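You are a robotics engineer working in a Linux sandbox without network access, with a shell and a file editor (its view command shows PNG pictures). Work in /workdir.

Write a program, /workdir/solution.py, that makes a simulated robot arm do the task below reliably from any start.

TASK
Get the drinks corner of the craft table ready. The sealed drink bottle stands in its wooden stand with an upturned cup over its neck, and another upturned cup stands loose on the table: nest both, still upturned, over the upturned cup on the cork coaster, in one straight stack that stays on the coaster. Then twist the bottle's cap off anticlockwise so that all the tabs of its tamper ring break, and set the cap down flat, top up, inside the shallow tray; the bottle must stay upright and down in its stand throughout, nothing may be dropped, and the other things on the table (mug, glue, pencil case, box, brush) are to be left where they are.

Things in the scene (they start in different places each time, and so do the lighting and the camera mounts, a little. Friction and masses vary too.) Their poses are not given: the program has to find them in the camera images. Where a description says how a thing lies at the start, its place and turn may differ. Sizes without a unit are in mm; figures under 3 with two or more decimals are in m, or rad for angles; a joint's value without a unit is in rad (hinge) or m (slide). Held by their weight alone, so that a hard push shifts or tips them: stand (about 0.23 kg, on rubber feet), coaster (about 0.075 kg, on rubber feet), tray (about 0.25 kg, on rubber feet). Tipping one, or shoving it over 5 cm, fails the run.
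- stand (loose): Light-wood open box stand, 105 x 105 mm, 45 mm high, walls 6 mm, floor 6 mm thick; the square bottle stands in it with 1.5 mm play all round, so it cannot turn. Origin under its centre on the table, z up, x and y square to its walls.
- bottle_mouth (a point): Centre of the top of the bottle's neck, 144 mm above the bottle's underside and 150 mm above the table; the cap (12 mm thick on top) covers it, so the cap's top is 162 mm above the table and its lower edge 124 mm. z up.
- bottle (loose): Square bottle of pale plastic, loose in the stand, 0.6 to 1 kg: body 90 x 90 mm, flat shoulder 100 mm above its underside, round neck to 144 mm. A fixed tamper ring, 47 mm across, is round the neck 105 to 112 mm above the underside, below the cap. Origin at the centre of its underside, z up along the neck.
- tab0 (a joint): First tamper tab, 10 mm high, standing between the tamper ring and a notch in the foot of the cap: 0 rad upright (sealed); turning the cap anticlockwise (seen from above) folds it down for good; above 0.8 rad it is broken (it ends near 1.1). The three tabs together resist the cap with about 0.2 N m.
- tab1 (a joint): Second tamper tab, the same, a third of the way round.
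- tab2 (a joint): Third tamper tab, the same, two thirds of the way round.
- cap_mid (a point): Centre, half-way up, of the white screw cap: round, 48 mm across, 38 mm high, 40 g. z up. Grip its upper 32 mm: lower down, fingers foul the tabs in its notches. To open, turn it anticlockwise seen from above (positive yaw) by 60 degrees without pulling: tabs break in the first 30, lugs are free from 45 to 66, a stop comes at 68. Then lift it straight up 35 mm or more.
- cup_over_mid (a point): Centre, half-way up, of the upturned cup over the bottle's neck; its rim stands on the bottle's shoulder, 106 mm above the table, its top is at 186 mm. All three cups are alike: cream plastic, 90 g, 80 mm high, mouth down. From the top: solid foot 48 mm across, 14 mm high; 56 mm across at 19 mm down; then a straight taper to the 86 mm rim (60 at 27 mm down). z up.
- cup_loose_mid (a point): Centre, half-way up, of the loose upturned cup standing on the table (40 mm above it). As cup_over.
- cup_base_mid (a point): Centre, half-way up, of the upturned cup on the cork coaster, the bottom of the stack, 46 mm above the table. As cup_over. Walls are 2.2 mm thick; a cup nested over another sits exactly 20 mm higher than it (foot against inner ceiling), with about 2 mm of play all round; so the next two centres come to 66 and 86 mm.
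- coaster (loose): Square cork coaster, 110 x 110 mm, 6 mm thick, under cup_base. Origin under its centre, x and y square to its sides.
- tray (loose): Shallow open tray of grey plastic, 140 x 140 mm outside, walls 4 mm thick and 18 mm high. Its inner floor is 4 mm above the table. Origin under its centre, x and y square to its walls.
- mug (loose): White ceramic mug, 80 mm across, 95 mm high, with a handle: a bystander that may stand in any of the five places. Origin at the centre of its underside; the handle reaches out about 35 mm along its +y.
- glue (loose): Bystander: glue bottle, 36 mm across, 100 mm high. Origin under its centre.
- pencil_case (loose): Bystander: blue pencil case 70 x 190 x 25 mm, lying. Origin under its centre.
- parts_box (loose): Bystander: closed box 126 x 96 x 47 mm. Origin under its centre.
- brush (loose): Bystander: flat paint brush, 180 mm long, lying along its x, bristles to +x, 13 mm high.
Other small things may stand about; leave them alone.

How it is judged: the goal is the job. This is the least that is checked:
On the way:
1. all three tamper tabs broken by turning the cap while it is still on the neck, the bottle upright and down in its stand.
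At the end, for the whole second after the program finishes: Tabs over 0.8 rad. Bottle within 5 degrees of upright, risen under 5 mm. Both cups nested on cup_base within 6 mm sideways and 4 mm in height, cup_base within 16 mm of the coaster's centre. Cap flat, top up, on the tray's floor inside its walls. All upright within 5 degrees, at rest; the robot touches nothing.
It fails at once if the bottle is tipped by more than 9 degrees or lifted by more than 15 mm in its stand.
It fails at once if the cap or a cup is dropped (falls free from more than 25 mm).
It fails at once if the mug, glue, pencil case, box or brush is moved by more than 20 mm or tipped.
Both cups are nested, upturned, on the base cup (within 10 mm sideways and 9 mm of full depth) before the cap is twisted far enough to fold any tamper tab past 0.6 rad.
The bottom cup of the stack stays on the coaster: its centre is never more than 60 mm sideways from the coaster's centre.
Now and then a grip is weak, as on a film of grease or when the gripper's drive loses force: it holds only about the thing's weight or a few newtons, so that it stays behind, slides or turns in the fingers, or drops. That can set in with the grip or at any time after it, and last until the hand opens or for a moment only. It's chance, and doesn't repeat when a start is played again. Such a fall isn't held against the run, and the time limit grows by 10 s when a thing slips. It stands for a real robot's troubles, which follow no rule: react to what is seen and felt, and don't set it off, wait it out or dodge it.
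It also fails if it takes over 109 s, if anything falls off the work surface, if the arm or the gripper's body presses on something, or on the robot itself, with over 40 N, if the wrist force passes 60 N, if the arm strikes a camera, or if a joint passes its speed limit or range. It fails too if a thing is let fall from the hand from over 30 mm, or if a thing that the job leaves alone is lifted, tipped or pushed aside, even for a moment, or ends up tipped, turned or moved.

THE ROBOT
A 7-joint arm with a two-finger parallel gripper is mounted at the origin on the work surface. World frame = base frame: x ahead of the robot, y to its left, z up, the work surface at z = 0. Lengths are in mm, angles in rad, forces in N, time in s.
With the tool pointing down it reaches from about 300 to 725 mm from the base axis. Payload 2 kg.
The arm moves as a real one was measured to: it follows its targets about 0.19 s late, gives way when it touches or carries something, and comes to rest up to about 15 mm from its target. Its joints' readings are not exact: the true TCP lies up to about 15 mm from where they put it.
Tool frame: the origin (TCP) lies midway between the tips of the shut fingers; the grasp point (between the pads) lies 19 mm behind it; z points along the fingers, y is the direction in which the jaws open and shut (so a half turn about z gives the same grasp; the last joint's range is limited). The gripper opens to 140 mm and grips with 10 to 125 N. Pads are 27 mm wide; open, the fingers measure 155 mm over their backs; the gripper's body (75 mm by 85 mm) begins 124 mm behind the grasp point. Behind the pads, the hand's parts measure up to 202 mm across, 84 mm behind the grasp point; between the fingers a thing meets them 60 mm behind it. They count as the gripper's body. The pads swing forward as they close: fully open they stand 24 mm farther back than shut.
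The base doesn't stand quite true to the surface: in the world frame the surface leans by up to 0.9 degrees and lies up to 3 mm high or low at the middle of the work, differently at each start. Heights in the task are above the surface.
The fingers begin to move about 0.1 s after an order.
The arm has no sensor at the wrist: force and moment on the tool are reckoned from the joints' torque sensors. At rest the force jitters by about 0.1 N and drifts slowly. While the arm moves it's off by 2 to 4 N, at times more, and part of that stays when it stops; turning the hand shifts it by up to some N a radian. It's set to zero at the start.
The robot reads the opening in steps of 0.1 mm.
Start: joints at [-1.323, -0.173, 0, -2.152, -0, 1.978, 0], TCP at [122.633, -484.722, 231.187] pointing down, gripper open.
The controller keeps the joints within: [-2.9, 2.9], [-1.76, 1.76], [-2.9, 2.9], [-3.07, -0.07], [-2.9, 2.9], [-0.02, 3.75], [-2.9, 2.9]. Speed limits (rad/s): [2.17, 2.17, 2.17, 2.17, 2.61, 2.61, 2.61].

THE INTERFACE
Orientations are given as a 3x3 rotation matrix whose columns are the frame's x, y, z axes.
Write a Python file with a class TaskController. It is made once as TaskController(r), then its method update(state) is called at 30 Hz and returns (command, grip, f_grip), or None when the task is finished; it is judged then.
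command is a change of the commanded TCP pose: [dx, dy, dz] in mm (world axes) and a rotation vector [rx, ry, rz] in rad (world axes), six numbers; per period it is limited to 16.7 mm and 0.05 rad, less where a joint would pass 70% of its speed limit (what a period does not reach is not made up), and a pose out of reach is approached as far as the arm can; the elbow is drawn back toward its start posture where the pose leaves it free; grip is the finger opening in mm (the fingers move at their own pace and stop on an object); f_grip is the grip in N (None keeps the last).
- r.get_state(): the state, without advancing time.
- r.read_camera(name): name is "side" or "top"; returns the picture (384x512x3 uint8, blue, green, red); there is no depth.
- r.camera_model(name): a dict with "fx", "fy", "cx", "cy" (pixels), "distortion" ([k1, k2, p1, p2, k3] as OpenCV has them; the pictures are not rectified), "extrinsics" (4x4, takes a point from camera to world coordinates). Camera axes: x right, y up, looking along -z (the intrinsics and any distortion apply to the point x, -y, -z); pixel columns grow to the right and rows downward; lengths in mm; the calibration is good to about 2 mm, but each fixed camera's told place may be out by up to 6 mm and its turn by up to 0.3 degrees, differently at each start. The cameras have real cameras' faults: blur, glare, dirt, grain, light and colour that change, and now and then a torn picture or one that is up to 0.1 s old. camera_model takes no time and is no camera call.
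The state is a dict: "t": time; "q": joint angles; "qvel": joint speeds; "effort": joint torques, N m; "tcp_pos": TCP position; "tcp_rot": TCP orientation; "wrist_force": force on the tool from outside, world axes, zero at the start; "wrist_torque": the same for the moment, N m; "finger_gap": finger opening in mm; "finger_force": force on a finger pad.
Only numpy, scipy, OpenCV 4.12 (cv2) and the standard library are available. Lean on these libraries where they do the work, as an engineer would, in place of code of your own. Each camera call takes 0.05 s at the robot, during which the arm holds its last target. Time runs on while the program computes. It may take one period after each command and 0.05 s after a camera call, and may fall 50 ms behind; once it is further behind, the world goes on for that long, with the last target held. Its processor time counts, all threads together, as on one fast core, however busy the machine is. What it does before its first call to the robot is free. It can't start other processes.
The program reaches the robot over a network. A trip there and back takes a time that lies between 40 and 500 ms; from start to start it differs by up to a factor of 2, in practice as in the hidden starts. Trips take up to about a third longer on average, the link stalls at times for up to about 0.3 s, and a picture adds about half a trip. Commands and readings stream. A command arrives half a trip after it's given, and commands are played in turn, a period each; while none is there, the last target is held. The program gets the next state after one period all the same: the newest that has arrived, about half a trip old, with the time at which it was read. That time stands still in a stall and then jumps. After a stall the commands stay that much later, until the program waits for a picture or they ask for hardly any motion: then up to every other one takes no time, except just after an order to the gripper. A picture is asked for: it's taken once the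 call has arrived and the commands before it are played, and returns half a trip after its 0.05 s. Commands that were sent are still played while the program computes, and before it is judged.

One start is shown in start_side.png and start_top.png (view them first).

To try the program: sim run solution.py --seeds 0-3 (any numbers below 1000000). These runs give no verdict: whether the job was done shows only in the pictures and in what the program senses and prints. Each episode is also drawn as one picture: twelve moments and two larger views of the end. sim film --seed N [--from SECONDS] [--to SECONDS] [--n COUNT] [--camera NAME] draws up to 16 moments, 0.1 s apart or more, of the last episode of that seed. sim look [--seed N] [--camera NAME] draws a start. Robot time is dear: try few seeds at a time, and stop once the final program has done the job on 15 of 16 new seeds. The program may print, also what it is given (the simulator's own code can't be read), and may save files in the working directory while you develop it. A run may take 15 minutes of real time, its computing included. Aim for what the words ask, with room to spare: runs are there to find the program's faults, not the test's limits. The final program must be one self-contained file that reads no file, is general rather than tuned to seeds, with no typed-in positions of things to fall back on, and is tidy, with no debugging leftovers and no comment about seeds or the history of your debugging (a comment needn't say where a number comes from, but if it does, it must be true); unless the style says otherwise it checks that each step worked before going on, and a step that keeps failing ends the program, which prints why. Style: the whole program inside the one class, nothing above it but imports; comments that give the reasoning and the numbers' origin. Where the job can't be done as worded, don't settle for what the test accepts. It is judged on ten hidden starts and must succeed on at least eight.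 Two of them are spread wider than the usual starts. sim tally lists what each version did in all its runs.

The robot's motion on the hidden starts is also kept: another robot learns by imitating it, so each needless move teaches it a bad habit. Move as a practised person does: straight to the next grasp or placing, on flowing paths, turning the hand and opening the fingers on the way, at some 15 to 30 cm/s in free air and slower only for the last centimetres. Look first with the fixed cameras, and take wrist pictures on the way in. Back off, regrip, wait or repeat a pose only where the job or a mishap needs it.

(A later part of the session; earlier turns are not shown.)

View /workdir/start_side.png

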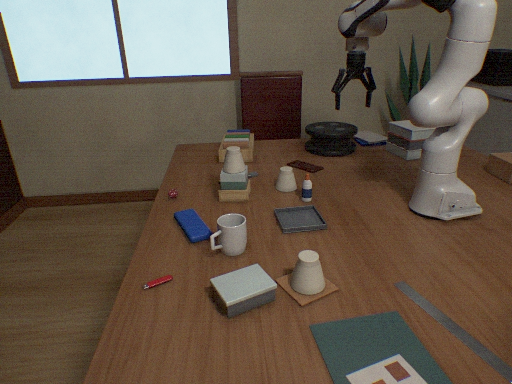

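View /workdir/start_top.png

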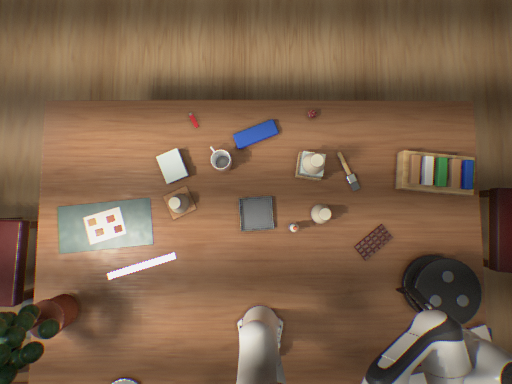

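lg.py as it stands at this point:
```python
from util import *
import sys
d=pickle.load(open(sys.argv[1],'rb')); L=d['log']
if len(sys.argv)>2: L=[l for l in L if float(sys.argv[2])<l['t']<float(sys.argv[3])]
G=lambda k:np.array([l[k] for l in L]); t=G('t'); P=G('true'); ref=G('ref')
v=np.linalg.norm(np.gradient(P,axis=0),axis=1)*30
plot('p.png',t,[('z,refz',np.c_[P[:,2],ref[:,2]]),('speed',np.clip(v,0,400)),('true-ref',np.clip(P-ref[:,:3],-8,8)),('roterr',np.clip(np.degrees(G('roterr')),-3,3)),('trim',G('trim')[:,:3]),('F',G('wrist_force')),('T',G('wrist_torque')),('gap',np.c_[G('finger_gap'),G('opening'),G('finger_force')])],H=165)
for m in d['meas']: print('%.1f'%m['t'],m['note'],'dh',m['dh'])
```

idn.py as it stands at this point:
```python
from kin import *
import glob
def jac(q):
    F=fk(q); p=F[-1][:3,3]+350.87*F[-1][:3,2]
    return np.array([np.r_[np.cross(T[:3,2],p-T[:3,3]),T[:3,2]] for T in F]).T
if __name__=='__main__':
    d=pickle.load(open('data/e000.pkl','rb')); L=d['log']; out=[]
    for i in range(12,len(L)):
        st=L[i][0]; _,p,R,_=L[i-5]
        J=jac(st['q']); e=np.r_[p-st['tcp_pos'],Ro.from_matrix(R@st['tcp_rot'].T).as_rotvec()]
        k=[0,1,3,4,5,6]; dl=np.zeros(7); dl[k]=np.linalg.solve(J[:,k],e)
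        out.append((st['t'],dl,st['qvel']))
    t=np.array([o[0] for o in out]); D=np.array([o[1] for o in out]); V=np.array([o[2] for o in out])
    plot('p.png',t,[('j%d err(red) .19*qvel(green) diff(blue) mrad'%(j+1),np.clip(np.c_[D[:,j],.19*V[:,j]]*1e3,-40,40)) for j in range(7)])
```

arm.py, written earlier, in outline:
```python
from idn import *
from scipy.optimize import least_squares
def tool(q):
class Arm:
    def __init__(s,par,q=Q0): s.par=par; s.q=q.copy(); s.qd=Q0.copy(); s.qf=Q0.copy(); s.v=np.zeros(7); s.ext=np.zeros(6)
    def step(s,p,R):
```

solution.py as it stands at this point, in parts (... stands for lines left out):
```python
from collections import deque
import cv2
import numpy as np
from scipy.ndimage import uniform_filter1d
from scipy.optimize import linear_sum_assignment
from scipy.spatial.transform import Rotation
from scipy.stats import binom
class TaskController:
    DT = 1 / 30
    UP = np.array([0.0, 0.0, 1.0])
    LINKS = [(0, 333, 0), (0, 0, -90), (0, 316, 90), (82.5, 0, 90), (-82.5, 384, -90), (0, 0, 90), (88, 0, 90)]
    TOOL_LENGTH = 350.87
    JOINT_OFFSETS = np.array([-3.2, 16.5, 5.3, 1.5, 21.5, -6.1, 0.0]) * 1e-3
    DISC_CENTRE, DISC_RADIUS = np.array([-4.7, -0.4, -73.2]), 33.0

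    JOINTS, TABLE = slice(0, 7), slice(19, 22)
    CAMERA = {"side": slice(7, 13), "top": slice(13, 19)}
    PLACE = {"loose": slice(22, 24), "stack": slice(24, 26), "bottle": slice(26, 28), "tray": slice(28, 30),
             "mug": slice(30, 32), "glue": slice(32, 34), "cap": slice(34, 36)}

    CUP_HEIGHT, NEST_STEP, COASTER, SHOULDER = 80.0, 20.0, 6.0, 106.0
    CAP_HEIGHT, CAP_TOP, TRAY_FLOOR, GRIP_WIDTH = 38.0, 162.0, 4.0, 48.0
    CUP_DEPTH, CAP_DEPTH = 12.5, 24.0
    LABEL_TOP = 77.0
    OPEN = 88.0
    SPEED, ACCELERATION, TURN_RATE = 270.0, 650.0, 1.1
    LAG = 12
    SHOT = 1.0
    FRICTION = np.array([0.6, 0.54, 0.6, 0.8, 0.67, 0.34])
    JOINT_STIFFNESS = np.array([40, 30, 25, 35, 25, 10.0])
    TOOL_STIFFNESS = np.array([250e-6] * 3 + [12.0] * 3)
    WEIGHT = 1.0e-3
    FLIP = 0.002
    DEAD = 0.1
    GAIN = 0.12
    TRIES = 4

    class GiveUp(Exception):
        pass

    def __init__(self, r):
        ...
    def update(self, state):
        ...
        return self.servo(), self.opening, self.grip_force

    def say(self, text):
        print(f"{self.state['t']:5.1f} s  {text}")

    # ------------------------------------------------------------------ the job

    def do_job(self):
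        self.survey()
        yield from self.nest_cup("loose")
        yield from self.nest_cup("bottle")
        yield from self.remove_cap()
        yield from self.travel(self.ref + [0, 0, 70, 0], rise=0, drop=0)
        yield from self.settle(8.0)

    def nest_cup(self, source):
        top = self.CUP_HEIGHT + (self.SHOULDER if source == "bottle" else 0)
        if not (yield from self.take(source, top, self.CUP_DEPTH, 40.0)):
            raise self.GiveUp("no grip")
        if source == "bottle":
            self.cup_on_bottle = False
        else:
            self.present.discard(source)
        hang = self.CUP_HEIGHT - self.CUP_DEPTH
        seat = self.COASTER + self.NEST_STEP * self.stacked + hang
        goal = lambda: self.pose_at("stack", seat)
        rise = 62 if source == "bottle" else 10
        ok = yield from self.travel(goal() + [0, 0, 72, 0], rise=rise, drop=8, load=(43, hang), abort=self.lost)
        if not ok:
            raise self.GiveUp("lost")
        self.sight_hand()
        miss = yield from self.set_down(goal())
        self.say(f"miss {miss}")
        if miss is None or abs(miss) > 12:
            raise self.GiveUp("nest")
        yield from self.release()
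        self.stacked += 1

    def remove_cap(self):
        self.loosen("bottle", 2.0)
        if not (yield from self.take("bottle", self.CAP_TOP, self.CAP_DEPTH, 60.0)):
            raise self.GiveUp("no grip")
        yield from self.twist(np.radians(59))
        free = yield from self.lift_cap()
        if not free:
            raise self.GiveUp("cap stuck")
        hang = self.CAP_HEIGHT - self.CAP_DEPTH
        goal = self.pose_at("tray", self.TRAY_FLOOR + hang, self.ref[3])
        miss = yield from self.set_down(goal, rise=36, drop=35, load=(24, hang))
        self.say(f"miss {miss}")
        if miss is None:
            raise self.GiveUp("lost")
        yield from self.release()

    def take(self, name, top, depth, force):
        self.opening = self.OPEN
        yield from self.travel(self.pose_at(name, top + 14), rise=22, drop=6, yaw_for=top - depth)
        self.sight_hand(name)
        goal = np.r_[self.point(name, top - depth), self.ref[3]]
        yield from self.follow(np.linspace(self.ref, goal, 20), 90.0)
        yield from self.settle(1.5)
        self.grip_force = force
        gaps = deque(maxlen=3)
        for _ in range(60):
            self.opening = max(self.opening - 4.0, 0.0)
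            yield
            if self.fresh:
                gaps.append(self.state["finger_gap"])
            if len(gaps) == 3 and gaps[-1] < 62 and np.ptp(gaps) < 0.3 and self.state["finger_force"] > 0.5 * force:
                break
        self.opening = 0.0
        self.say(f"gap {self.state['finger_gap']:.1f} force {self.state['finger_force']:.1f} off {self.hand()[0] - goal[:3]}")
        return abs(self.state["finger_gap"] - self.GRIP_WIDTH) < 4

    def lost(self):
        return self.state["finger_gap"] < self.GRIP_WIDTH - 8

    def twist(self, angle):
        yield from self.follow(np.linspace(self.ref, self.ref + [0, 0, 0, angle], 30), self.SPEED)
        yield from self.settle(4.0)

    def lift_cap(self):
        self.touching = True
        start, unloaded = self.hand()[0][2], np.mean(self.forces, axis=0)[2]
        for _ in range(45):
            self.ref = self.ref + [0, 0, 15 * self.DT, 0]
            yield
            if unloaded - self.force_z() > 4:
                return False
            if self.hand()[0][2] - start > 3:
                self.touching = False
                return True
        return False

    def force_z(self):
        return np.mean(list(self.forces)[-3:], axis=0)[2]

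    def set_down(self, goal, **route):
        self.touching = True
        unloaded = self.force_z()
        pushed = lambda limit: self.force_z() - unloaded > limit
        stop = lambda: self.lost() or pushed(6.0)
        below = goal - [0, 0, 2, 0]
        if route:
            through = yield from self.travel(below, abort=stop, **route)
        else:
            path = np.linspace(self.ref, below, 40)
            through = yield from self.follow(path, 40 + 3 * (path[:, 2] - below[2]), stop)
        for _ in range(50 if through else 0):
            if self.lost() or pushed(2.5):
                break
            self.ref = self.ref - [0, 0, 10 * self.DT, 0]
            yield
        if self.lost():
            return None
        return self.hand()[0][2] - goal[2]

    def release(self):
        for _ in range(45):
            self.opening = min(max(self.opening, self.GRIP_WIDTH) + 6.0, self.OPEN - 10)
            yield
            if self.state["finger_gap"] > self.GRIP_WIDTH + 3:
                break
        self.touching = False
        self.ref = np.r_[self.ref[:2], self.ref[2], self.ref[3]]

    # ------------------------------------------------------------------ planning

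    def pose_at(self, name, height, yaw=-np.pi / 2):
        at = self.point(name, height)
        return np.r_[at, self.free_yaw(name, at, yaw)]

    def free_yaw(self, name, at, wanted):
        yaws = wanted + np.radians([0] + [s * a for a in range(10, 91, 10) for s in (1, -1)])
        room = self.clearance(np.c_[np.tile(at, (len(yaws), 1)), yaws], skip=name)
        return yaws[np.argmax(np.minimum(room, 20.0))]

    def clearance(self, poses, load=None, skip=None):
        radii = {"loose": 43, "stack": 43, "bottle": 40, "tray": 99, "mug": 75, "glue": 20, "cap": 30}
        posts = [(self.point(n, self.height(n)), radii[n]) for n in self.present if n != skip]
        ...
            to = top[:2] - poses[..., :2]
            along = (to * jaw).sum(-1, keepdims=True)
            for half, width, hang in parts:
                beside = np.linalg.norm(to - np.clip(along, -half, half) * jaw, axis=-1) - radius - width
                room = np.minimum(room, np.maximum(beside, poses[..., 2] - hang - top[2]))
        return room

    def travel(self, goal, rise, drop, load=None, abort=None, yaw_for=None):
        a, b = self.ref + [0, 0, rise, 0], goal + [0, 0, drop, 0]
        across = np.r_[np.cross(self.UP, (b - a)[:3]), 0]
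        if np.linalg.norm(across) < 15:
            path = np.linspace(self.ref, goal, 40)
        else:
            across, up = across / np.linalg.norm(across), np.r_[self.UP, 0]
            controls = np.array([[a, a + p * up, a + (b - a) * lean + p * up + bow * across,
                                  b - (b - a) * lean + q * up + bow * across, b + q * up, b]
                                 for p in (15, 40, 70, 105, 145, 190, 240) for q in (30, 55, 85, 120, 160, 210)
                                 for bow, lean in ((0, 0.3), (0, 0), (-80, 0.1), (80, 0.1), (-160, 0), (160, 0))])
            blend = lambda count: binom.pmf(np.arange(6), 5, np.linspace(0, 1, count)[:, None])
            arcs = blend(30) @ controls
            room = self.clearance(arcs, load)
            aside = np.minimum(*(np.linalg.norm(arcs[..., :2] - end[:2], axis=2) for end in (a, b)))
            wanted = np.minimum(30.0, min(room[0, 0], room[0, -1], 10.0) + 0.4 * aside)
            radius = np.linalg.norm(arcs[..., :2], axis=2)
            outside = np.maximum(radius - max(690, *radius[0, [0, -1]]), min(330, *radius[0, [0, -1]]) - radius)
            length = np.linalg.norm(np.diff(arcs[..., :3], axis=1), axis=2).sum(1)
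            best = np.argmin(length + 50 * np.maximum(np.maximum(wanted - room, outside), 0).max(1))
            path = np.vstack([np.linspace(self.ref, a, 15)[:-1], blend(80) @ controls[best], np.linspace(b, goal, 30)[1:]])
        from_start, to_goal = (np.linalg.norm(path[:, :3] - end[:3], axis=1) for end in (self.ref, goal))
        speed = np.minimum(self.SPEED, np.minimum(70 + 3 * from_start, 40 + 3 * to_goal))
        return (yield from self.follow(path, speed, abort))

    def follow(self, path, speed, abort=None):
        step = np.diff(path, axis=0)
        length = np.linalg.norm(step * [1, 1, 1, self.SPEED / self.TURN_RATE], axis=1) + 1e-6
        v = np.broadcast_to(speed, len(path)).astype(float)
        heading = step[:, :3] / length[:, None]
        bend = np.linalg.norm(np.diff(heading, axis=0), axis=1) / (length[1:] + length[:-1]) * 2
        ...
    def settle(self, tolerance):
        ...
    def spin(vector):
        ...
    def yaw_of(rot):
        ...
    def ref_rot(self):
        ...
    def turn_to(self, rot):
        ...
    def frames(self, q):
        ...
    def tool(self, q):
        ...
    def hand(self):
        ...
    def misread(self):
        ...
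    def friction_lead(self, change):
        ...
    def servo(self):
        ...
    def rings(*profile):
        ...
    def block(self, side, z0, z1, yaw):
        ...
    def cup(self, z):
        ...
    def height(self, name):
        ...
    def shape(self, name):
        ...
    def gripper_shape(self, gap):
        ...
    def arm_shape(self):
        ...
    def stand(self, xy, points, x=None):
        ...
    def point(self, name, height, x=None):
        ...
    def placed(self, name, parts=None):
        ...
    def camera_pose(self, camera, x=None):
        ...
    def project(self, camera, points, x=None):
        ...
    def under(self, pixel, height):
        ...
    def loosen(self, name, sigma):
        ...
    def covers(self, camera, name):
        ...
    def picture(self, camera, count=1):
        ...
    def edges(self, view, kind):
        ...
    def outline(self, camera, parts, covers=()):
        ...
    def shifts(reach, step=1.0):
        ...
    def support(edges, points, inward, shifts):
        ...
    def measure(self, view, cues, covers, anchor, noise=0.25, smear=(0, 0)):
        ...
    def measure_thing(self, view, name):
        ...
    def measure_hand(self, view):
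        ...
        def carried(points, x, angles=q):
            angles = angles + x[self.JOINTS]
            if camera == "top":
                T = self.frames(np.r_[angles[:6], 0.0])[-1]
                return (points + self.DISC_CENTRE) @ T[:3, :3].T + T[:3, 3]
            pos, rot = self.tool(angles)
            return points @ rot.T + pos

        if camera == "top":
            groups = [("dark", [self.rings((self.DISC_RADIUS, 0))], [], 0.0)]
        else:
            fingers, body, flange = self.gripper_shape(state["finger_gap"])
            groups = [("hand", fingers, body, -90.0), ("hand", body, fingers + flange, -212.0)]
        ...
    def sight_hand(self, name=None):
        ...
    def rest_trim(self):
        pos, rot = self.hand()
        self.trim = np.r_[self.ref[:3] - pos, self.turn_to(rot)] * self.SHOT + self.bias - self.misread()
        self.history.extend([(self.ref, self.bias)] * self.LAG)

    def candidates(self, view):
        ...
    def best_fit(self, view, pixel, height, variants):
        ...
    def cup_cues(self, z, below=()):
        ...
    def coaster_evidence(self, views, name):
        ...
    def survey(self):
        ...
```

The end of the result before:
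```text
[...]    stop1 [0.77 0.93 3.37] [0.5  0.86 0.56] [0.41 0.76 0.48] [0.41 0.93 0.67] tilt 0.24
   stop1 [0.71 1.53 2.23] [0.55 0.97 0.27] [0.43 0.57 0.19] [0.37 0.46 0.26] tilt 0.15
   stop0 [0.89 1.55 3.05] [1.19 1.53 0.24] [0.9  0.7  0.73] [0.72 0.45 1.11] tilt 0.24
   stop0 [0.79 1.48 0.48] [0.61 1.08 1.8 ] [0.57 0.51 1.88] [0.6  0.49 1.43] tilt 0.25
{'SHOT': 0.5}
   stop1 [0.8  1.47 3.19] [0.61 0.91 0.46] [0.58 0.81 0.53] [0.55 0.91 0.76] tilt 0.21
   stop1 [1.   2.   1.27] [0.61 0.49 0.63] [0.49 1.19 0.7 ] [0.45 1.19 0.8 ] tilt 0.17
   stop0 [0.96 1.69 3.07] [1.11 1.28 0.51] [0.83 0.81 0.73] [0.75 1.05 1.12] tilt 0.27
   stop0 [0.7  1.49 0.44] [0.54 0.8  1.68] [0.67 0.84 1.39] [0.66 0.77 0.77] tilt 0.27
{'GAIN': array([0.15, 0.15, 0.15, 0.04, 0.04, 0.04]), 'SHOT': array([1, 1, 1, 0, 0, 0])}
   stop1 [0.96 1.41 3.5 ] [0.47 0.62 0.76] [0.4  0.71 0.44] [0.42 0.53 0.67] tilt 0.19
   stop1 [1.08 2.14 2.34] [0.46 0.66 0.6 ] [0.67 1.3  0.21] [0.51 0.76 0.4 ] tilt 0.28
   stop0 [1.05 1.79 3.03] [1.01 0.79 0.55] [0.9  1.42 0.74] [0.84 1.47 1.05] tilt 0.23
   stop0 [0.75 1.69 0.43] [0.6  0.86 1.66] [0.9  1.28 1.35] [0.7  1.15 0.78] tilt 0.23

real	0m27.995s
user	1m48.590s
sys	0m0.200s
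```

```bash
cd /workdir; python3 - <<'E'
s=open('solution.py').read()
s=s.replace("FLIP = 0.002","FLIP = 0.005").replace("GAIN = 0.12","GAIN = 0.1").replace("SHOT = 1.0","SHOT = 0.7").replace("[0.6, 0.54, 0.6, 0.8, 0.67, 0.34]","[0.55, 0.5, 0.55, 0.7, 0.6, 0.3]")
s=s.replace("self.trim = np.r_[self.ref[:3] - pos, self.turn_to(rot)] * self.SHOT + self.bias - self.misread()","self.trim = self.trim + self.SHOT * (np.r_[self.ref[:3] - pos, self.turn_to(rot)] + self.bias - self.misread() - self.trim)")
s=s.replace("162.0, 4.0, 48.0","162.0, 4.0, 45.0").replace("CAP_DEPTH = 12.5","CAP_DEPTH = 12.0")
a=s.index("    def do_job(self):"); b=s.index("    # ------------------------------------------------------------------ planning")
s=s[:a]+'''    def do_job(self):
        self.survey()
        yield from self.nest_cup("loose")
        yield from self.nest_cup("bottle")
        yield from self.remove_cap()
        yield from self.travel(self.ref + [0, 0, 80, 0], rise=0, drop=0)

    def nest_cup(self, source):
        if not (yield from self.take(source, self.CUP_DEPTH, 40.0)):
            raise self.GiveUp("no grip")
        if source == "bottle":
            self.cup_on_bottle = False
        else:
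            self.present.discard(source)
        hang = self.CUP_HEIGHT - self.CUP_DEPTH
        seat = self.COASTER + self.NEST_STEP * self.stacked + hang
        goal = self.pose_at("stack", seat)
        miss = yield from self.set_down(goal, rise=58 if source == "bottle" else 10, drop=72, load=(43, hang))
        self.say(f"miss {miss}")
        if miss is None or abs(miss) > 12:
            raise self.GiveUp("nest")
        yield from self.release()
        self.stacked += 1
        self.loosen("stack", 1.5)

    def remove_cap(self):
        self.loosen("bottle", 1.5)
        if not (yield from self.take("bottle", self.CAP_DEPTH, 60.0)):
            raise self.GiveUp("no grip")
        yield from self.twist(np.radians(59))
        free = yield from self.lift_cap()
        if not free:
            raise self.GiveUp("cap stuck")
        hang = self.CAP_HEIGHT - self.CAP_DEPTH
        goal = self.pose_at("tray", self.TRAY_FLOOR + hang, self.ref[3])
        miss = yield from self.set_down(goal, rise=30, drop=35, load=(24, hang))
        self.say(f"miss {miss}")
        if miss is None:
            raise self.GiveUp("lost")
        yield from self.release()

    def take(self, name, depth, force):
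        top = self.height(name)
        yaw = self.pose_at(name, top - depth)[3]
        self.opening, self.grip_force = self.OPEN, force
        yield from self.travel(np.r_[self.point(name, top + 16), yaw], rise=22, drop=6)
        yield from self.pause(0.15)
        self.sight_hand(name)
        goal = np.r_[self.point(name, top - depth), yaw]
        yield from self.follow(np.linspace(self.ref, goal, 20), 90.0)
        self.opening = 72.0
        yield from self.settle(2.5)
        self.unloaded = np.mean(self.forces, axis=0)[2]
        gaps = deque(maxlen=3)
        for _ in range(45):
            self.opening = max(self.opening - 4.0, 0.0)
            self.touching = self.opening < 50
            yield
            if self.fresh:
                gaps.append(self.state["finger_gap"])
            if len(gaps) == 3 and gaps[-1] < 62 and np.ptp(gaps) < 0.5:
                break
        self.opening = 0.0
        self.say(f"gap {self.state['finger_gap']:.1f} force {self.state['finger_force']:.1f} off {(self.hand()[0] - goal[:3]).round(1)}")
        return abs(self.state["finger_gap"] - self.GRIP_WIDTH) < 4

    def pause(self, seconds):
        for _ in range(round(seconds / self.DT)):
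            yield

    def lost(self):
        return self.state["finger_gap"] < self.GRIP_WIDTH - 8

    def twist(self, angle):
        yield from self.follow(np.linspace(self.ref, self.ref + [0, 0, 0, angle], 30), self.SPEED)
        yield from self.pause(0.1)

    def lift_cap(self):
        start, base = self.hand()[0][2], self.ref[2]
        for _ in range(60):
            self.ref = self.ref + [0, 0, (25 if self.ref[2] - base < 8 else 8) * self.DT, 0]
            yield
            if self.unloaded - self.force_z() > 4.5:
                return False
            if self.hand()[0][2] - start > 3.5:
                return True
        return False

    def force_z(self):
        return np.mean(list(self.forces)[-3:], axis=0)[2]

    def set_down(self, goal, drop, **route):
        self.touching = False
        readings = []

        def pushed(limit):
            return len(readings) > 3 and self.force_z() - np.median(readings[-30:]) > limit

        def stop():
            above = self.hand()[0] - goal[:3]
            if np.hypot(*above[:2]) > 30 or above[2] > drop - 10:
                readings.append(self.force_z())
            self.touching = above[2] < 8 and np.hypot(*above[:2]) < 30
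            return self.lost() or (np.hypot(*above[:2]) < 30 and pushed(6.0))

        through = yield from self.travel(goal - [0, 0, 6, 0], drop=drop + 6, abort=stop, **route)
        heights = deque(maxlen=5)
        for _ in range(50 if through else 0):
            if self.fresh:
                heights.append(self.hand()[0][2])
            if stop() or (len(heights) == 5 and np.ptp(heights) < 0.7 and pushed(2.0)):
                break
            self.ref = self.ref - [0, 0, 10 * self.DT, 0]
            yield
        if self.lost():
            return None
        return self.hand()[0][2] - goal[2]

    def release(self):
        self.touching = True
        rise = (self.hand()[0][2] - self.ref[2]) / 8
        for k in range(8):
            self.opening = min(self.GRIP_WIDTH + 6.0 * (k + 1), self.OPEN)
            self.ref = self.ref + [0, 0, rise, 0]
            yield
        self.touching = False

'''+s[b:]
s=s.replace(", abort=None, yaw_for=None",", abort=None")
s=s.replace('''[("hand", fingers, body, -90.0), ("hand", body, fingers + flange, -212.0)]''','''[("hand", fingers + body, flange, -100.0)]''')
open('solution.py','w').write(s)
E
cat solution.py devtail.py > dev.py; sim run dev.py --seeds 0-3;  python3 lg.py $(ls -t runs/54614*|head -1)
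```

View /workdir/p.png

```text
seed 0: ran (11.12 s, 0.61 s of it while the program computed)
  peaks (forces smoothed over 0.04 s; joint_speed as a share of its limit): {'wrist_N': 2.34, 'joint_speed': 0.27}
  printed:
      8.3 s  gap 44.8 force 40.3 off [4.  1.7 2.7]
      9.1 s  miss None
    Stopped at 9.1 s: nest
    log runs/57585_0.pkl
seed 1: ran (34.39 s, 0.62 s of it while the program computed)
  peaks (forces smoothed over 0.04 s; joint_speed as a share of its limit): {'wrist_N': 17.62, 'joint_speed': 0.42}
  printed:
      8.1 s  gap 44.8 force 40.4 off [3.6 0.9 2. ]
     11.8 s  miss -2.5074308854028686
     17.4 s  gap 45.0 force 40.4 off [ 1.2 -0.8  1.4]
     20.3 s  miss -3.819670948248543
     25.9 s  gap 44.7 force 59.3 off [0.7 0.1 1.7]
     31.1 s  miss 3.229769441420835
    log runs/54614_1.pkl
seed 2: ran (35.06 s, 0.67 s of it while the program computed)
  peaks (forces smoothed over 0.04 s; joint_speed as a share of its limit): {'wrist_N': 13.22, 'joint_speed': 0.43}
  printed:
      9.3 s  gap 44.8 force 40.4 off [2.1 3.  3.4]
     13.1 s  miss 5.800949412140355
     18.6 s  gap 45.1 force 40.5 off [-0.  -0.1  0.3]
     21.2 s  miss -0.5917157237307862
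     26.0 s  gap 44.8 force 59.2 off [ 0.5  0.7 -0.1]
     31.4 s  miss 0.15949121330604044
    log runs/46776_0.pkl
seed 3: ran (31.67 s, 0.58 s of it while the program computed)
  peaks (forces smoothed over 0.04 s; joint_speed as a share of its limit): {'wrist_N': 12.27, 'joint_speed': 0.43}
  printed:
      6.4 s  gap 45.0 force 40.0 off [ 3.3 -0.6 -0.2]
      8.8 s  miss 0.07966824436461195
     14.2 s  gap 45.1 force 40.6 off [ 0.9  1.3 -0.6]
     17.6 s  miss -1.8598206439383347
     23.7 s  gap 44.8 force 59.9 off [ 0.8  1.4 -0.1]
     28.5 s  miss -2.5423931532473336
    log runs/45308_0.pkl
seed 0 drawn, picture: /workdir/pics/film_23_0.png
seed 1 drawn, picture: /workdir/pics/film_23_1.png
seed 2 drawn, picture: /workdir/pics/film_23_2.png
seed 3 drawn, picture: /workdir/pics/film_23_3.png
4 run
0.6 ('top', 'pale', 105, 0.67, array([-0.25, -0.25]), np.float64(0.0)) dh [0. 0. 0.]
0.6 ('top', 'pale', 111, 0.68, array([-0.06,  0.5 ]), np.float64(0.0)) dh [0. 0. 0.]
0.6 ('top', 'pale', 140, 0.62, array([-0.06, -0.12]), np.float64(0.0)) dh [0. 0. 0.]
0.9 ('side', 'cream', 52, 0.74, array([-1.81, -1.12]), np.float64(1.2)) dh [0. 0. 0.]
0.9 ('side', 'cream', 119, 0.59, array([-0.12, -1.19]), np.float64(1.0)) dh [0. 0. 0.]
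0.9 ('side', 'cream', 140, 0.38, array([-0.38,  0.56]), np.float64(1.5)) dh [0. 0. 0.]
0.6 ('top', 'pale', 136, 0.73, array([ 1.  , -0.44]), np.float64(0.0)) dh [0. 0. 0.]
0.9 ('side', 'hand', 292, 0.68, array([ 2.19, -1.38]), np.float64(5.6)) dh [-1.04 -0.79  1.01]
5.3 ('top', 'dark', 79, 0.65, array([-2.75, -1.38]), np.float64(6.5)) dh [0.51 1.04 0.46]
5.6 ('side', 'hand', 360, 0.69, array([0.44, 0.19]), np.float64(0.8)) dh [-0.54  0.67 -0.69]
5.6 ('side', 'cream', 52, 0.7, array([-0.12,  0.  ]), np.float64(0.1)) dh [-0.03 -0.01 -0.02]
14.7 ('top', 'dark', 92, 0.7, array([ 0.69, -0.19]), np.float64(1.2)) dh [-0.29 -0.37 -0.33]
14.9 ('side', 'hand', 426, 0.7, array([0.44, 0.12]), np.float64(1.2)) dh [-0.25  0.79 -0.19]
14.9 ('side', 'cream', 139, 0.4, array([-0.38,  0.38]), np.float64(1.8)) dh [ 0.01 -0.07  0.09]
23.1 ('top', 'dark', 89, 0.71, array([ 0.19, -0.12]), np.float64(0.3)) dh [-0.09 -0.08 -0.09]
23.4 ('side', 'hand', 422, 0.7, array([0.19, 0.12]), np.float64(0.5)) dh [-0.1   0.22 -0.12]
23.4 ('side', 'cream', 126, 0.44, array([0.  , 0.38]), np.float64(0.9)) dh [0.04 0.01 0.07]
```

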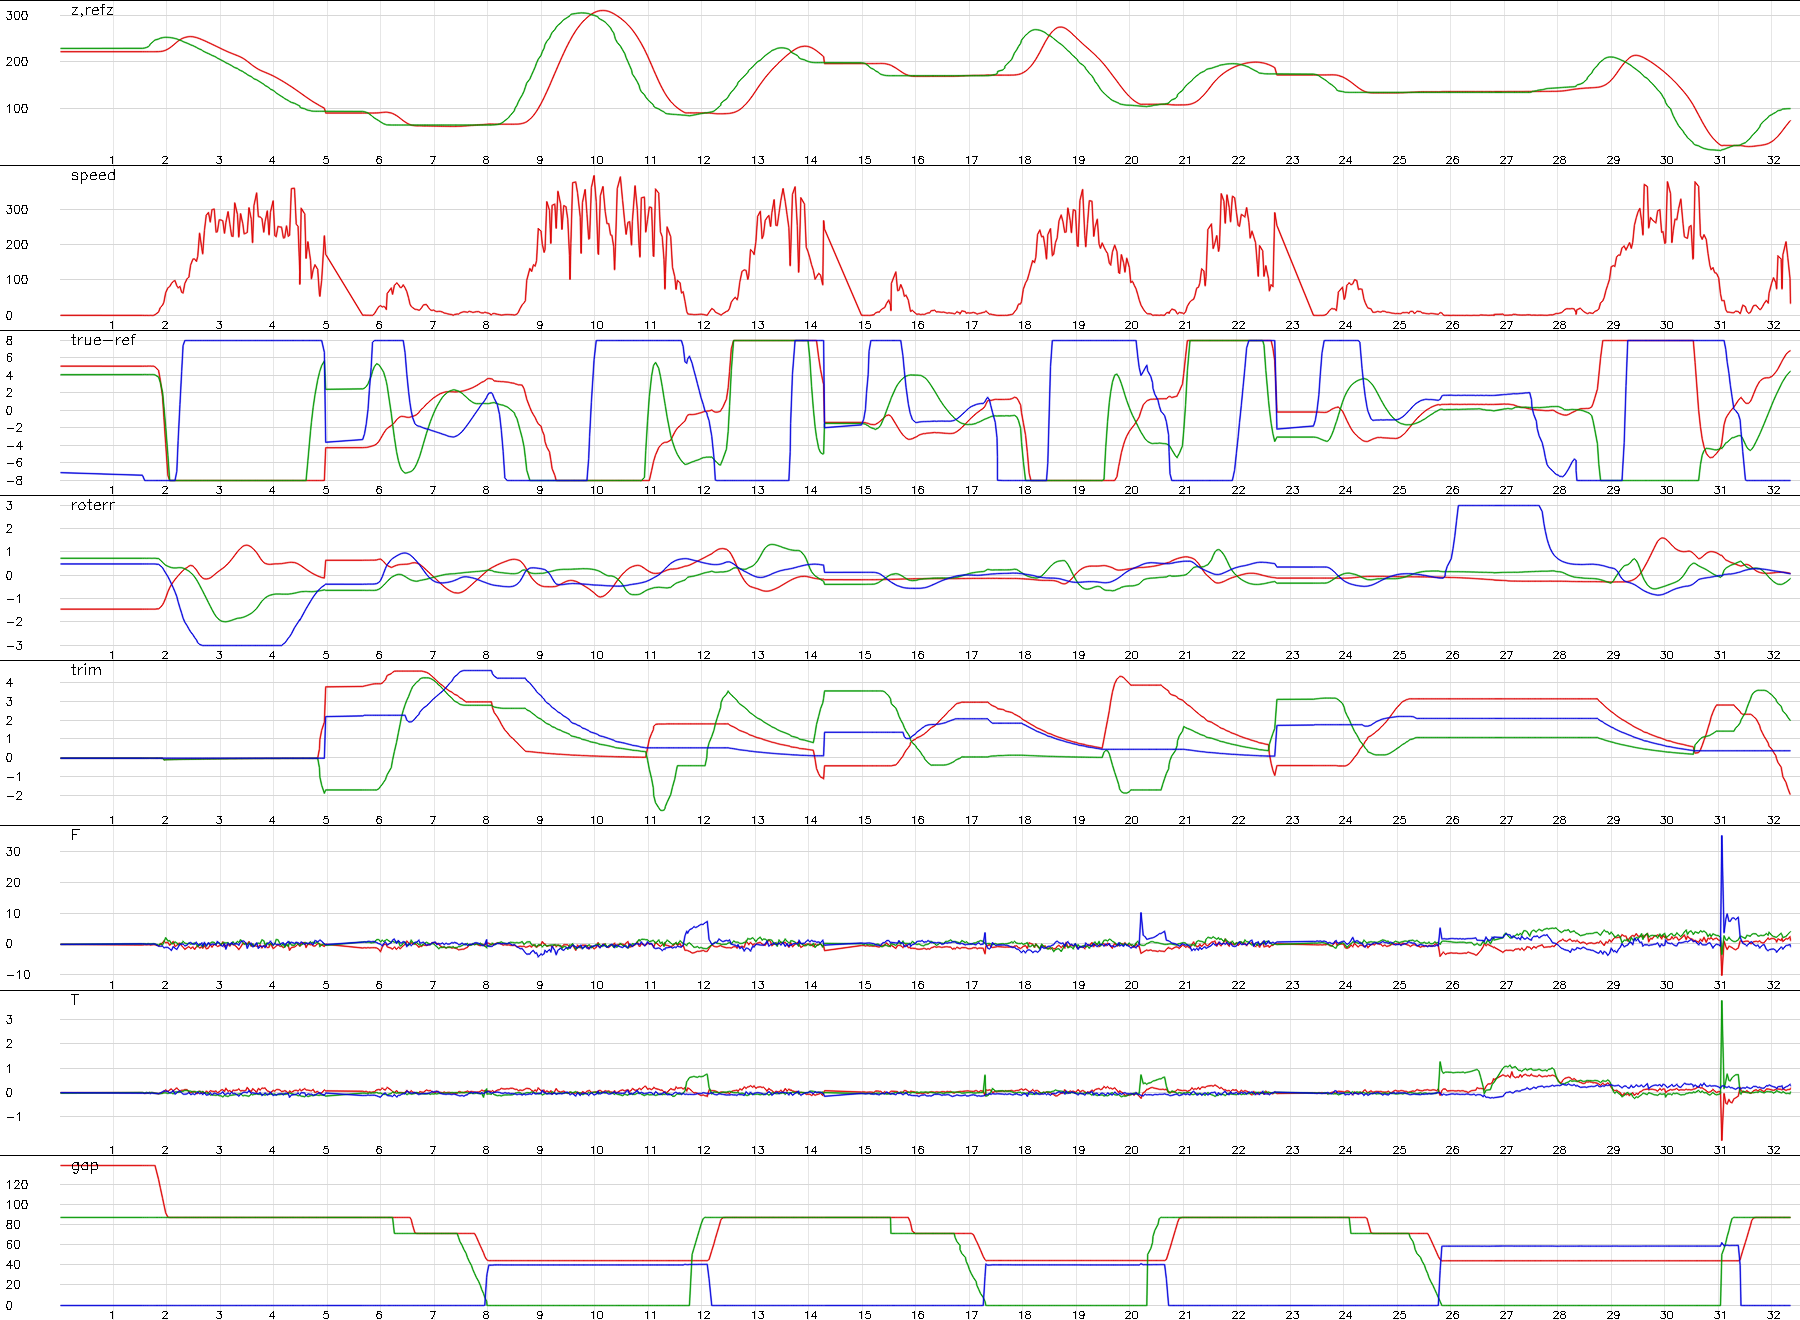

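```bash
cd /workdir; python3 lg.py runs/57585_0.pkl 5 10 | tail -3; cp p.png p0.png; python3 lg.py runs/46776_0.pkl | tail -9;  sim film --seed 0 --from 7.8 --to 10 --n 8 --camera side; sim tally | tail -3
```

View /workdir/p0.png

View /workdir/pics/film_23_2.png

```text
5.5 ('top', 'dark', 80, 0.68, array([-0.69, -1.75]), np.float64(5.0)) dh [ 0.04 -0.9   0.38]
5.8 ('side', 'hand', 385, 0.69, array([0.44, 0.62]), np.float64(1.6)) dh [-0.81  0.72 -1.16]
5.8 ('side', 'cream', 95, 0.74, array([-0.06,  0.  ]), np.float64(0.0)) dh [-0.01  0.   -0.01]
6.6 ('top', 'dark', 81, 0.58, array([-2.19, -2.12]), np.float64(7.3)) dh [ 1.35 -0.89  0.75]
6.9 ('side', 'hand', 476, 0.66, array([ 0.31, -0.31]), np.float64(0.4)) dh [-0.26  0.06 -0.05]
6.9 ('side', 'cream', 123, 0.73, array([-0.06,  0.06]), np.float64(0.1)) dh [-0.01  0.01 -0.  ]
15.8 ('top', 'dark', 92, 0.74, array([ 1.25, -0.94]), np.float64(5.3)) dh [-0.17  0.19 -0.22]
16.1 ('side', 'hand', 412, 0.57, array([0.19, 0.  ]), np.float64(0.3)) dh [-0.15 -0.05 -0.03]
16.1 ('side', 'cream', 136, 0.48, array([-0.81,  0.38]), np.float64(5.0)) dh [-0.12 -0.06 -0.08]
23.9 ('top', 'dark', 89, 0.74, array([ 0.06, -0.19]), np.float64(0.3)) dh [-0.03  0.05 -0.03]
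24.2 ('side', 'hand', 405, 0.61, array([0.12, 0.06]), np.float64(0.2)) dh [-0.11 -0.04 -0.08]
24.2 ('side', 'cream', 121, 0.5, array([-0.06,  0.  ]), np.float64(0.0)) dh [-0. -0. -0.]
picture: /workdir/pics/part_0_0.png
version 5, dev.py: 1 runs, on seeds 1; peak wrist force 5 N, highest fall 0 mm, largest shift of a thing to be left alone 0 mm
version 6, dev.py: 4 runs, on seeds 0-3; peak wrist force 18 N, highest fall 2 mm, largest shift of a thing to be left alone 0 mm
The program as it stands hasn't run.
```

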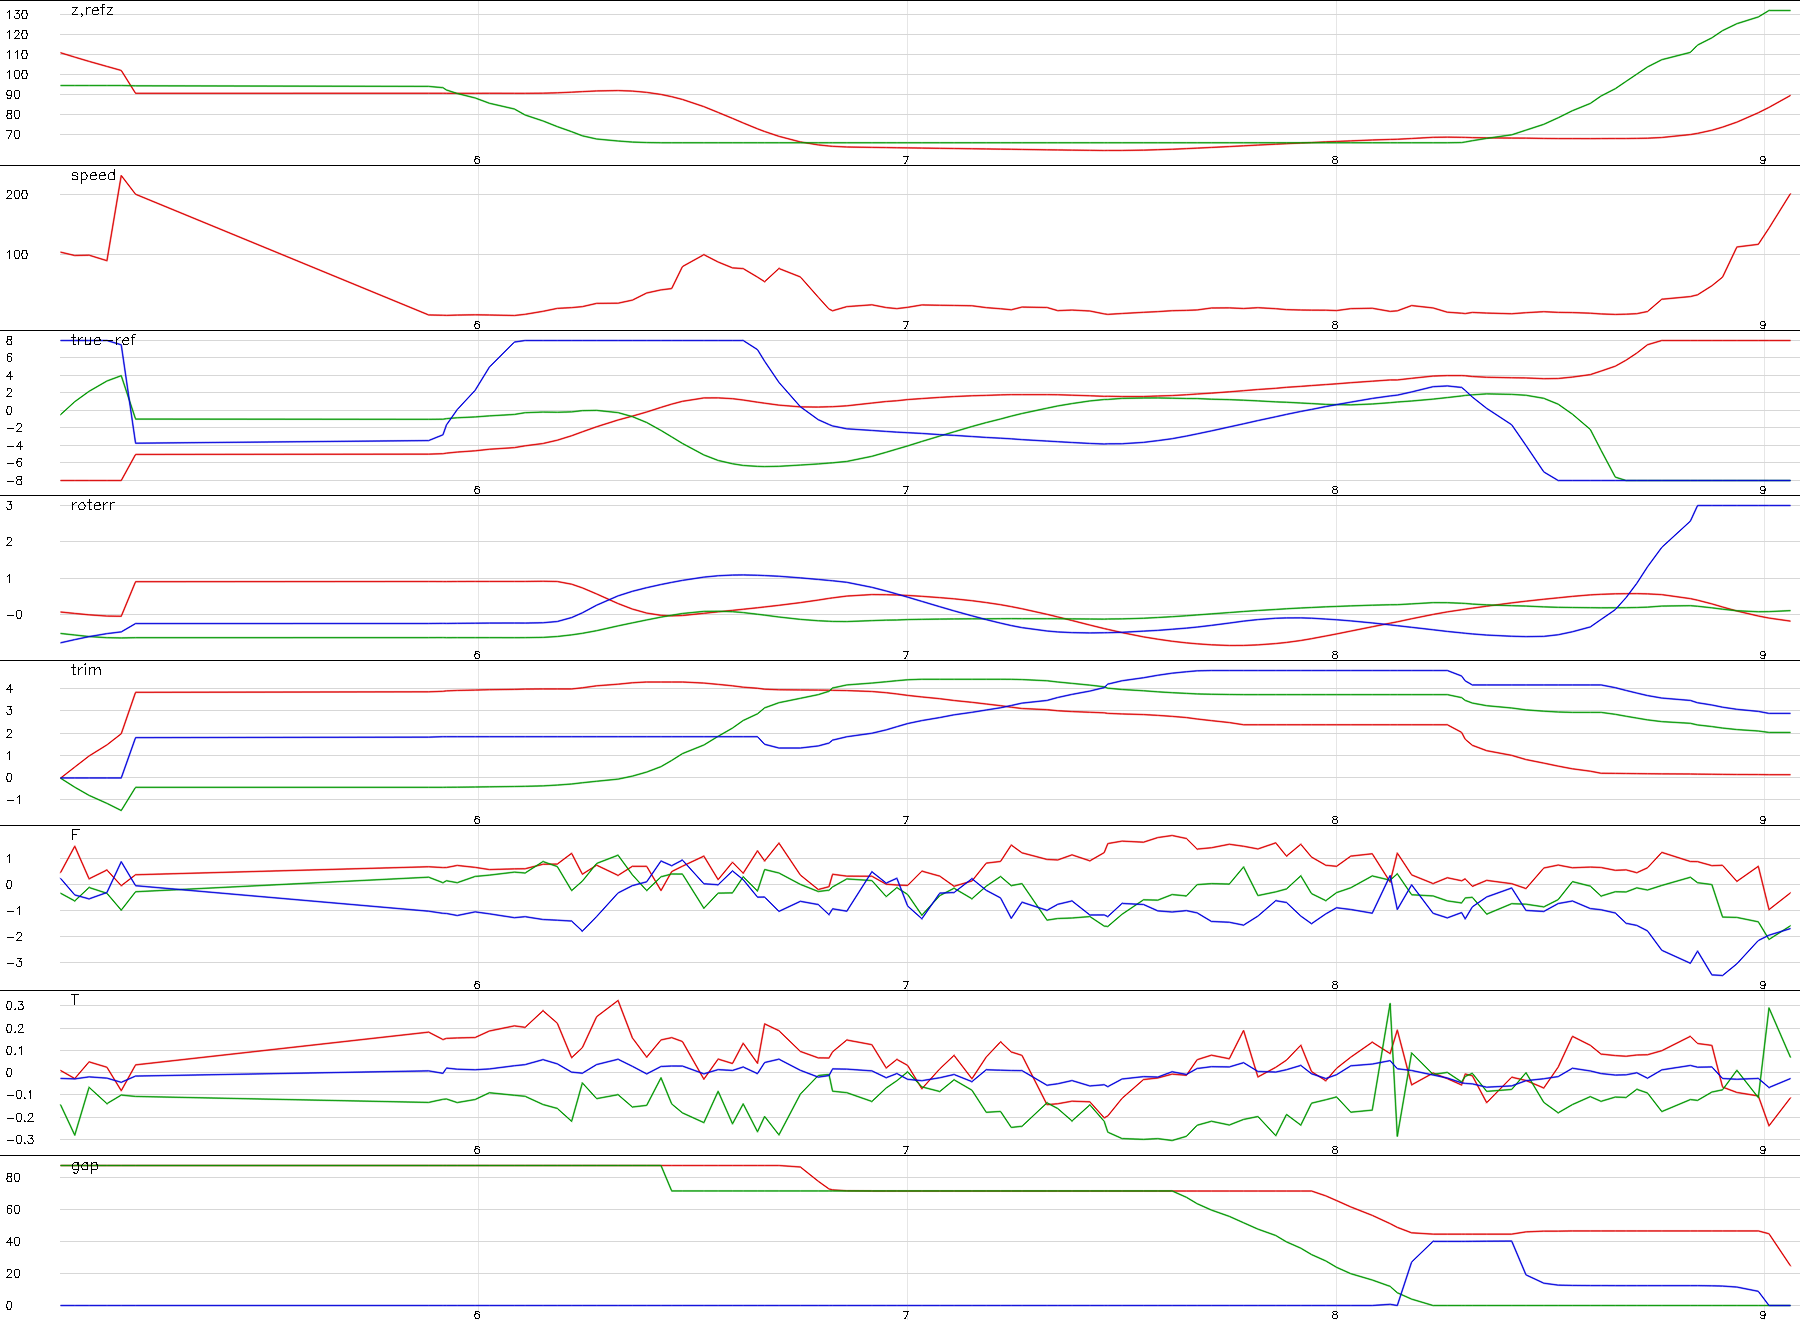

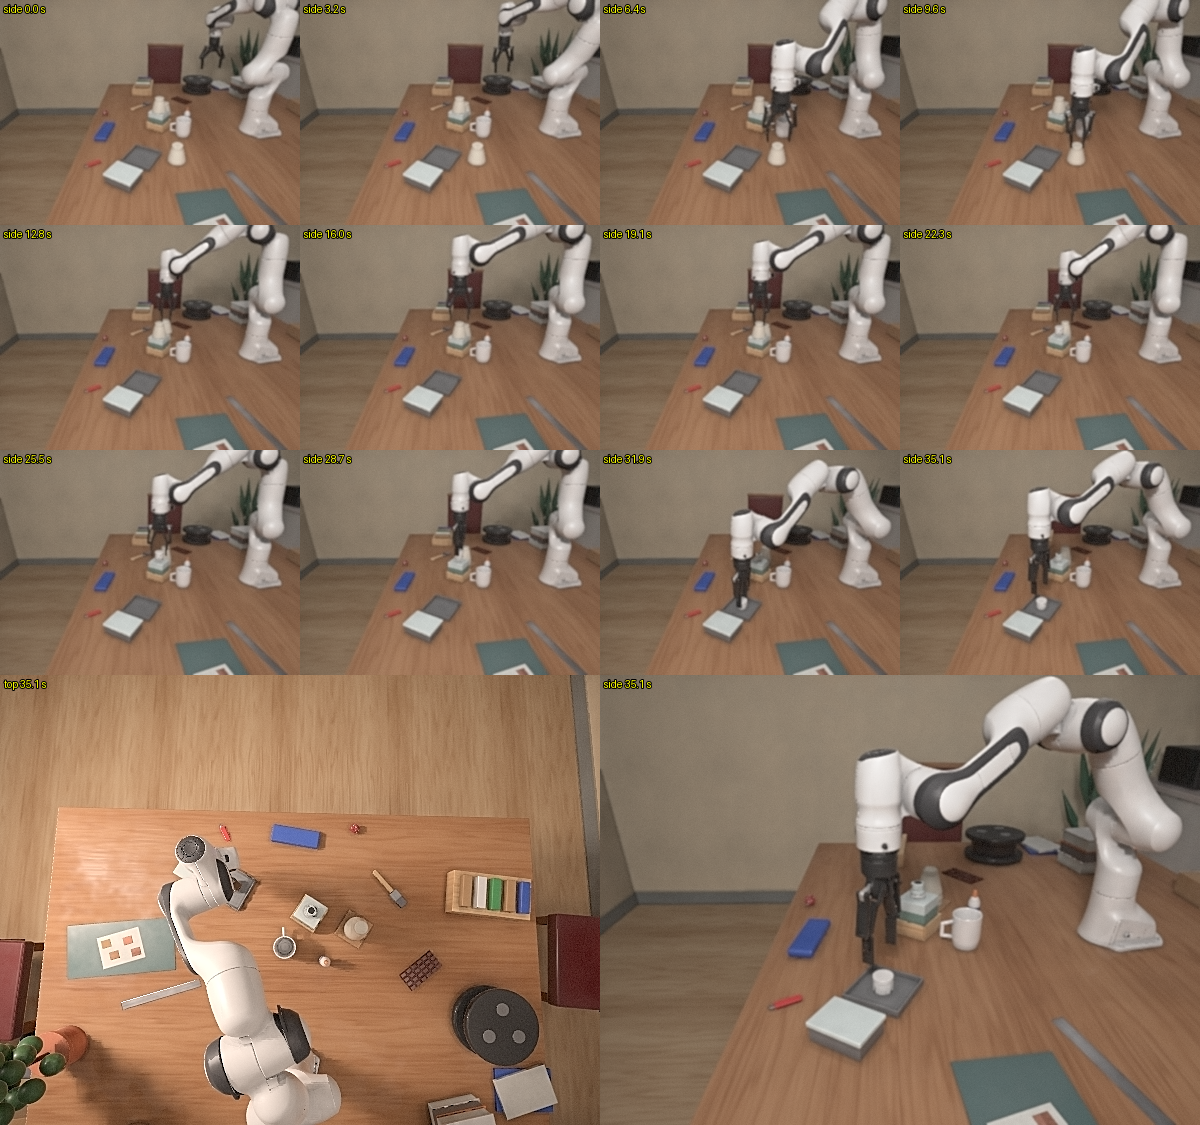

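```bash
cd /workdir; cp solution.py v6.py; cat > arm2.py <<'E'
from idn import *
from arm import tool,KQ,DQ,SC,Q0
from scipy.optimize import least_squares
def mats(q):
    F=fk(q); o=[T[:3,3]/1000 for T in F]; z=[T[:3,2] for T in F]; M=np.zeros((7,7))
    for n,p,m in((3,.35*o[1]+.65*o[2],3.5),(4,.8*o[3]+.2*o[4],3.6),(5,.3*o[3]+.7*o[4],1.2),(6,.4*o[4]+.6*o[6],1.7),(7,o[6]+.06*z[6],.7),(7,o[6]+.17*z[6],1.1)):
        J=np.zeros((3,7)); J[:,:n]=np.cross(z[:n],p-np.array(o[:n])).T; M+=m*J.T@J
    J=jac(q)*SC[:,None]; return J,M
def ik(qd,p,R,rate):
    for k in range(2):
        pp,RR=tool(qd); J=jac(qd)*SC[:,None]; Ji=np.linalg.pinv(J)
        qd=qd+Ji@(np.r_[p-pp,cv2.Rodrigues(R@RR.T)[0].ravel()]*SC)+(k==0)*rate*(np.eye(7)-Ji@J)@((Q0-qd)*[0,0,1,0,0,0,0])
    return qd
# f7, weight, Kx, Kr, Kq scale, Dx, Dr, Dq scale, lag, armature, viscous, M scale
PAR=np.array([.5,.45,.4,.7,.6,.65,.33,1.6,400,15,1,37,2,1,.06,.2,.3,1])
def step(P,q,v,qf,qd,J,M,load=0):
    h=1/60; A=J[:3].T@J[:3]; B=J[3:].T@J[3:]; c=lambda i:P[:,i,None,None]; I=np.eye(7)
    K=c(8)*A+c(9)*B+c(10)*np.diag(KQ); Mm=(c(17)*M+c(15)*I)/h; D=c(11)*A+c(12)*B+c(13)*np.diag(DQ)+c(16)*I+h*K+Mm
    for k in range(2):
        qf=qf+(qd-qf)*(h/(h+P[:,14:15])); b=(K@(qf-q)[...,None]+Mm@v[...,None])[...,0]-J[2]*(P[:,7:8]+load); v=v.copy()
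        for it in range(12):
            for j in range(7):
                r=b[:,j]-(D[:,j]*v).sum(1)+D[:,j,j]*v[:,j]; v[:,j]=np.sign(r)*np.maximum(np.abs(r)-P[:,j],0)/D[:,j,j]
        q=q+h*v
    return q,v,qf
class Replay:
    def __init__(s,d): s.d=d; s.k=0; s.st=d['state']
    def get_state(s): return s.st
    def camera_model(s,n): return s.d[n+'_m']
    def read_camera(s,n): _,im,s.st=s.d['pics'][s.k]; s.k+=1; return im
def prep(f):
    import v6
    d=pickle.load(open(f,'rb')); L=d['log']; c=v6.TaskController(Replay(d)); c.say=lambda t:0; C=[]
    for l in L:
        if c.update(l) is None: break
        C.append((l['sent'],c.sent_rot.copy())); e=np.abs(c.sent_pos-l['sent']).max()
        if e>3: print('diverged',l['t']); break
    L=L[:len(C)]; T=np.array([l['t'] for l in L]); Q=np.array([l['q'] for l in L]); trip=(d['pics'][2][2]['t']-d['pics'][0][2]['t']-.1)/3
    tc=np.zeros(len(L))
    for i in range(len(L)):
        tc[i]=T[i]+trip if i==0 or T[i]-T[i-1]>.45 else max(tc[i-1]+1/30-.0,0)
        if i+1<len(L) and T[i+1]-T[i]>.45: tc[i]=tc[i-1]+1/30 if i else T[1]+trip-1/30
        if i>3: tc[i]=max(tc[i],np.median(T[max(i-3,0):i+4]+np.arange(3,-4,-1)[:len(T[i-3:i+4])]/30)+trip-.02) if np.ptp(T[i-3:i+4])<.45 else tc[i]
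    tt=np.arange(1,T[-1],1/30); idx=np.clip(np.searchsorted(tc,tt+1e-3)-1,0,len(L)-1); qd=Q[0].copy(); S=[]
    for t,i in zip(tt,idx):
        qd=ik(qd,*C[i],.025); q=np.array([np.interp(t,T,c) for c in Q.T]); S.append((qd,*mats(q),.9*(np.interp(t,T,[l['finger_force'] for l in L])>20)))
    JJ=np.array([jac(q) for q in Q]); sp=np.array([np.linalg.norm(J[:3]@l['qvel']) for J,l in zip(JJ,L)])
    ff=np.array([l['finger_force'] for l in L]); w=1/(1+sp/40)*((ff<5)|(sp>60))*(T>2)
    return T,Q,tt,S,JJ,w
def sim(P,D):
    T,Q,tt,S,JJ,w=D; q=np.tile(Q[0],(len(P),1)); v=q*0; qf=q.copy(); o=[]
    for qd,J,M,ld in S: q,v,qf=step(P,q,v,qf,qd,J,M,ld); o.append(q)
    from scipy.interpolate import interp1d
    o=interp1d(tt+1/30,np.array(o),axis=0,bounds_error=False,fill_value=(o[0],o[-1]))(T)-Q[:,None]
    return np.einsum('tij,tpj->pti',JJ,o)*[1,1,1,200,200,100]
if __name__=='__main__':
    from multiprocessing import Pool
    Ds=[prep(f) for f in('runs/54614_1.pkl','runs/46776_0.pkl','runs/45308_0.pkl','runs/57585_0.pkl')]; pool=Pool(4); n=len(PAR); cache={}
    def both(z):
        if z.tobytes() not in cache:
            Z=z+np.vstack([np.zeros(n),.03*np.eye(n)]); E=pool.starmap(sim,[(PAR*np.exp(Z),D) for D in Ds])
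            r=np.hstack([(e*D[5][:,None]).reshape(n+1,-1) for e,D in zip(E,Ds)]+[Z*8]); cache[z.tobytes()]=(r[0],(r[1:]-r[0]).T/.03)
        return cache[z.tobytes()]
    z=least_squares(lambda z:both(z)[0],np.zeros(n),lambda z:both(z)[1],loss='soft_l1',max_nfev=14).x
    par=PAR*np.exp(z); print(par.round(3).tolist()); np.save('par.npy',par)
    for D in Ds: E=sim(par[None],D)[0]; print(np.sqrt((E[D[5]>.6]**2).mean(0)))
E
time OMP_NUM_THREADS=1 python3 arm2.py
```

```text
Stopped at 9.1 s: nest
[1.439, 1.327, 1.031, 1.826, 3.39, 2.543, 0.98, 3.146, 398.873, 11.123, 3.882, 7.825, 1.896, 3.023, 0.149, 0.445, 0.519, 2.056]
[1.13 1.82 2.54 0.59 0.6  0.41]
[1.45 1.8  2.28 0.83 0.38 0.51]
[1.06 1.73 2.3  0.54 0.56 0.63]
[1.25 1.23 1.17 0.39 0.4  0.32]

real	0m29.150s
user	1m6.202s
sys	0m0.327s
```

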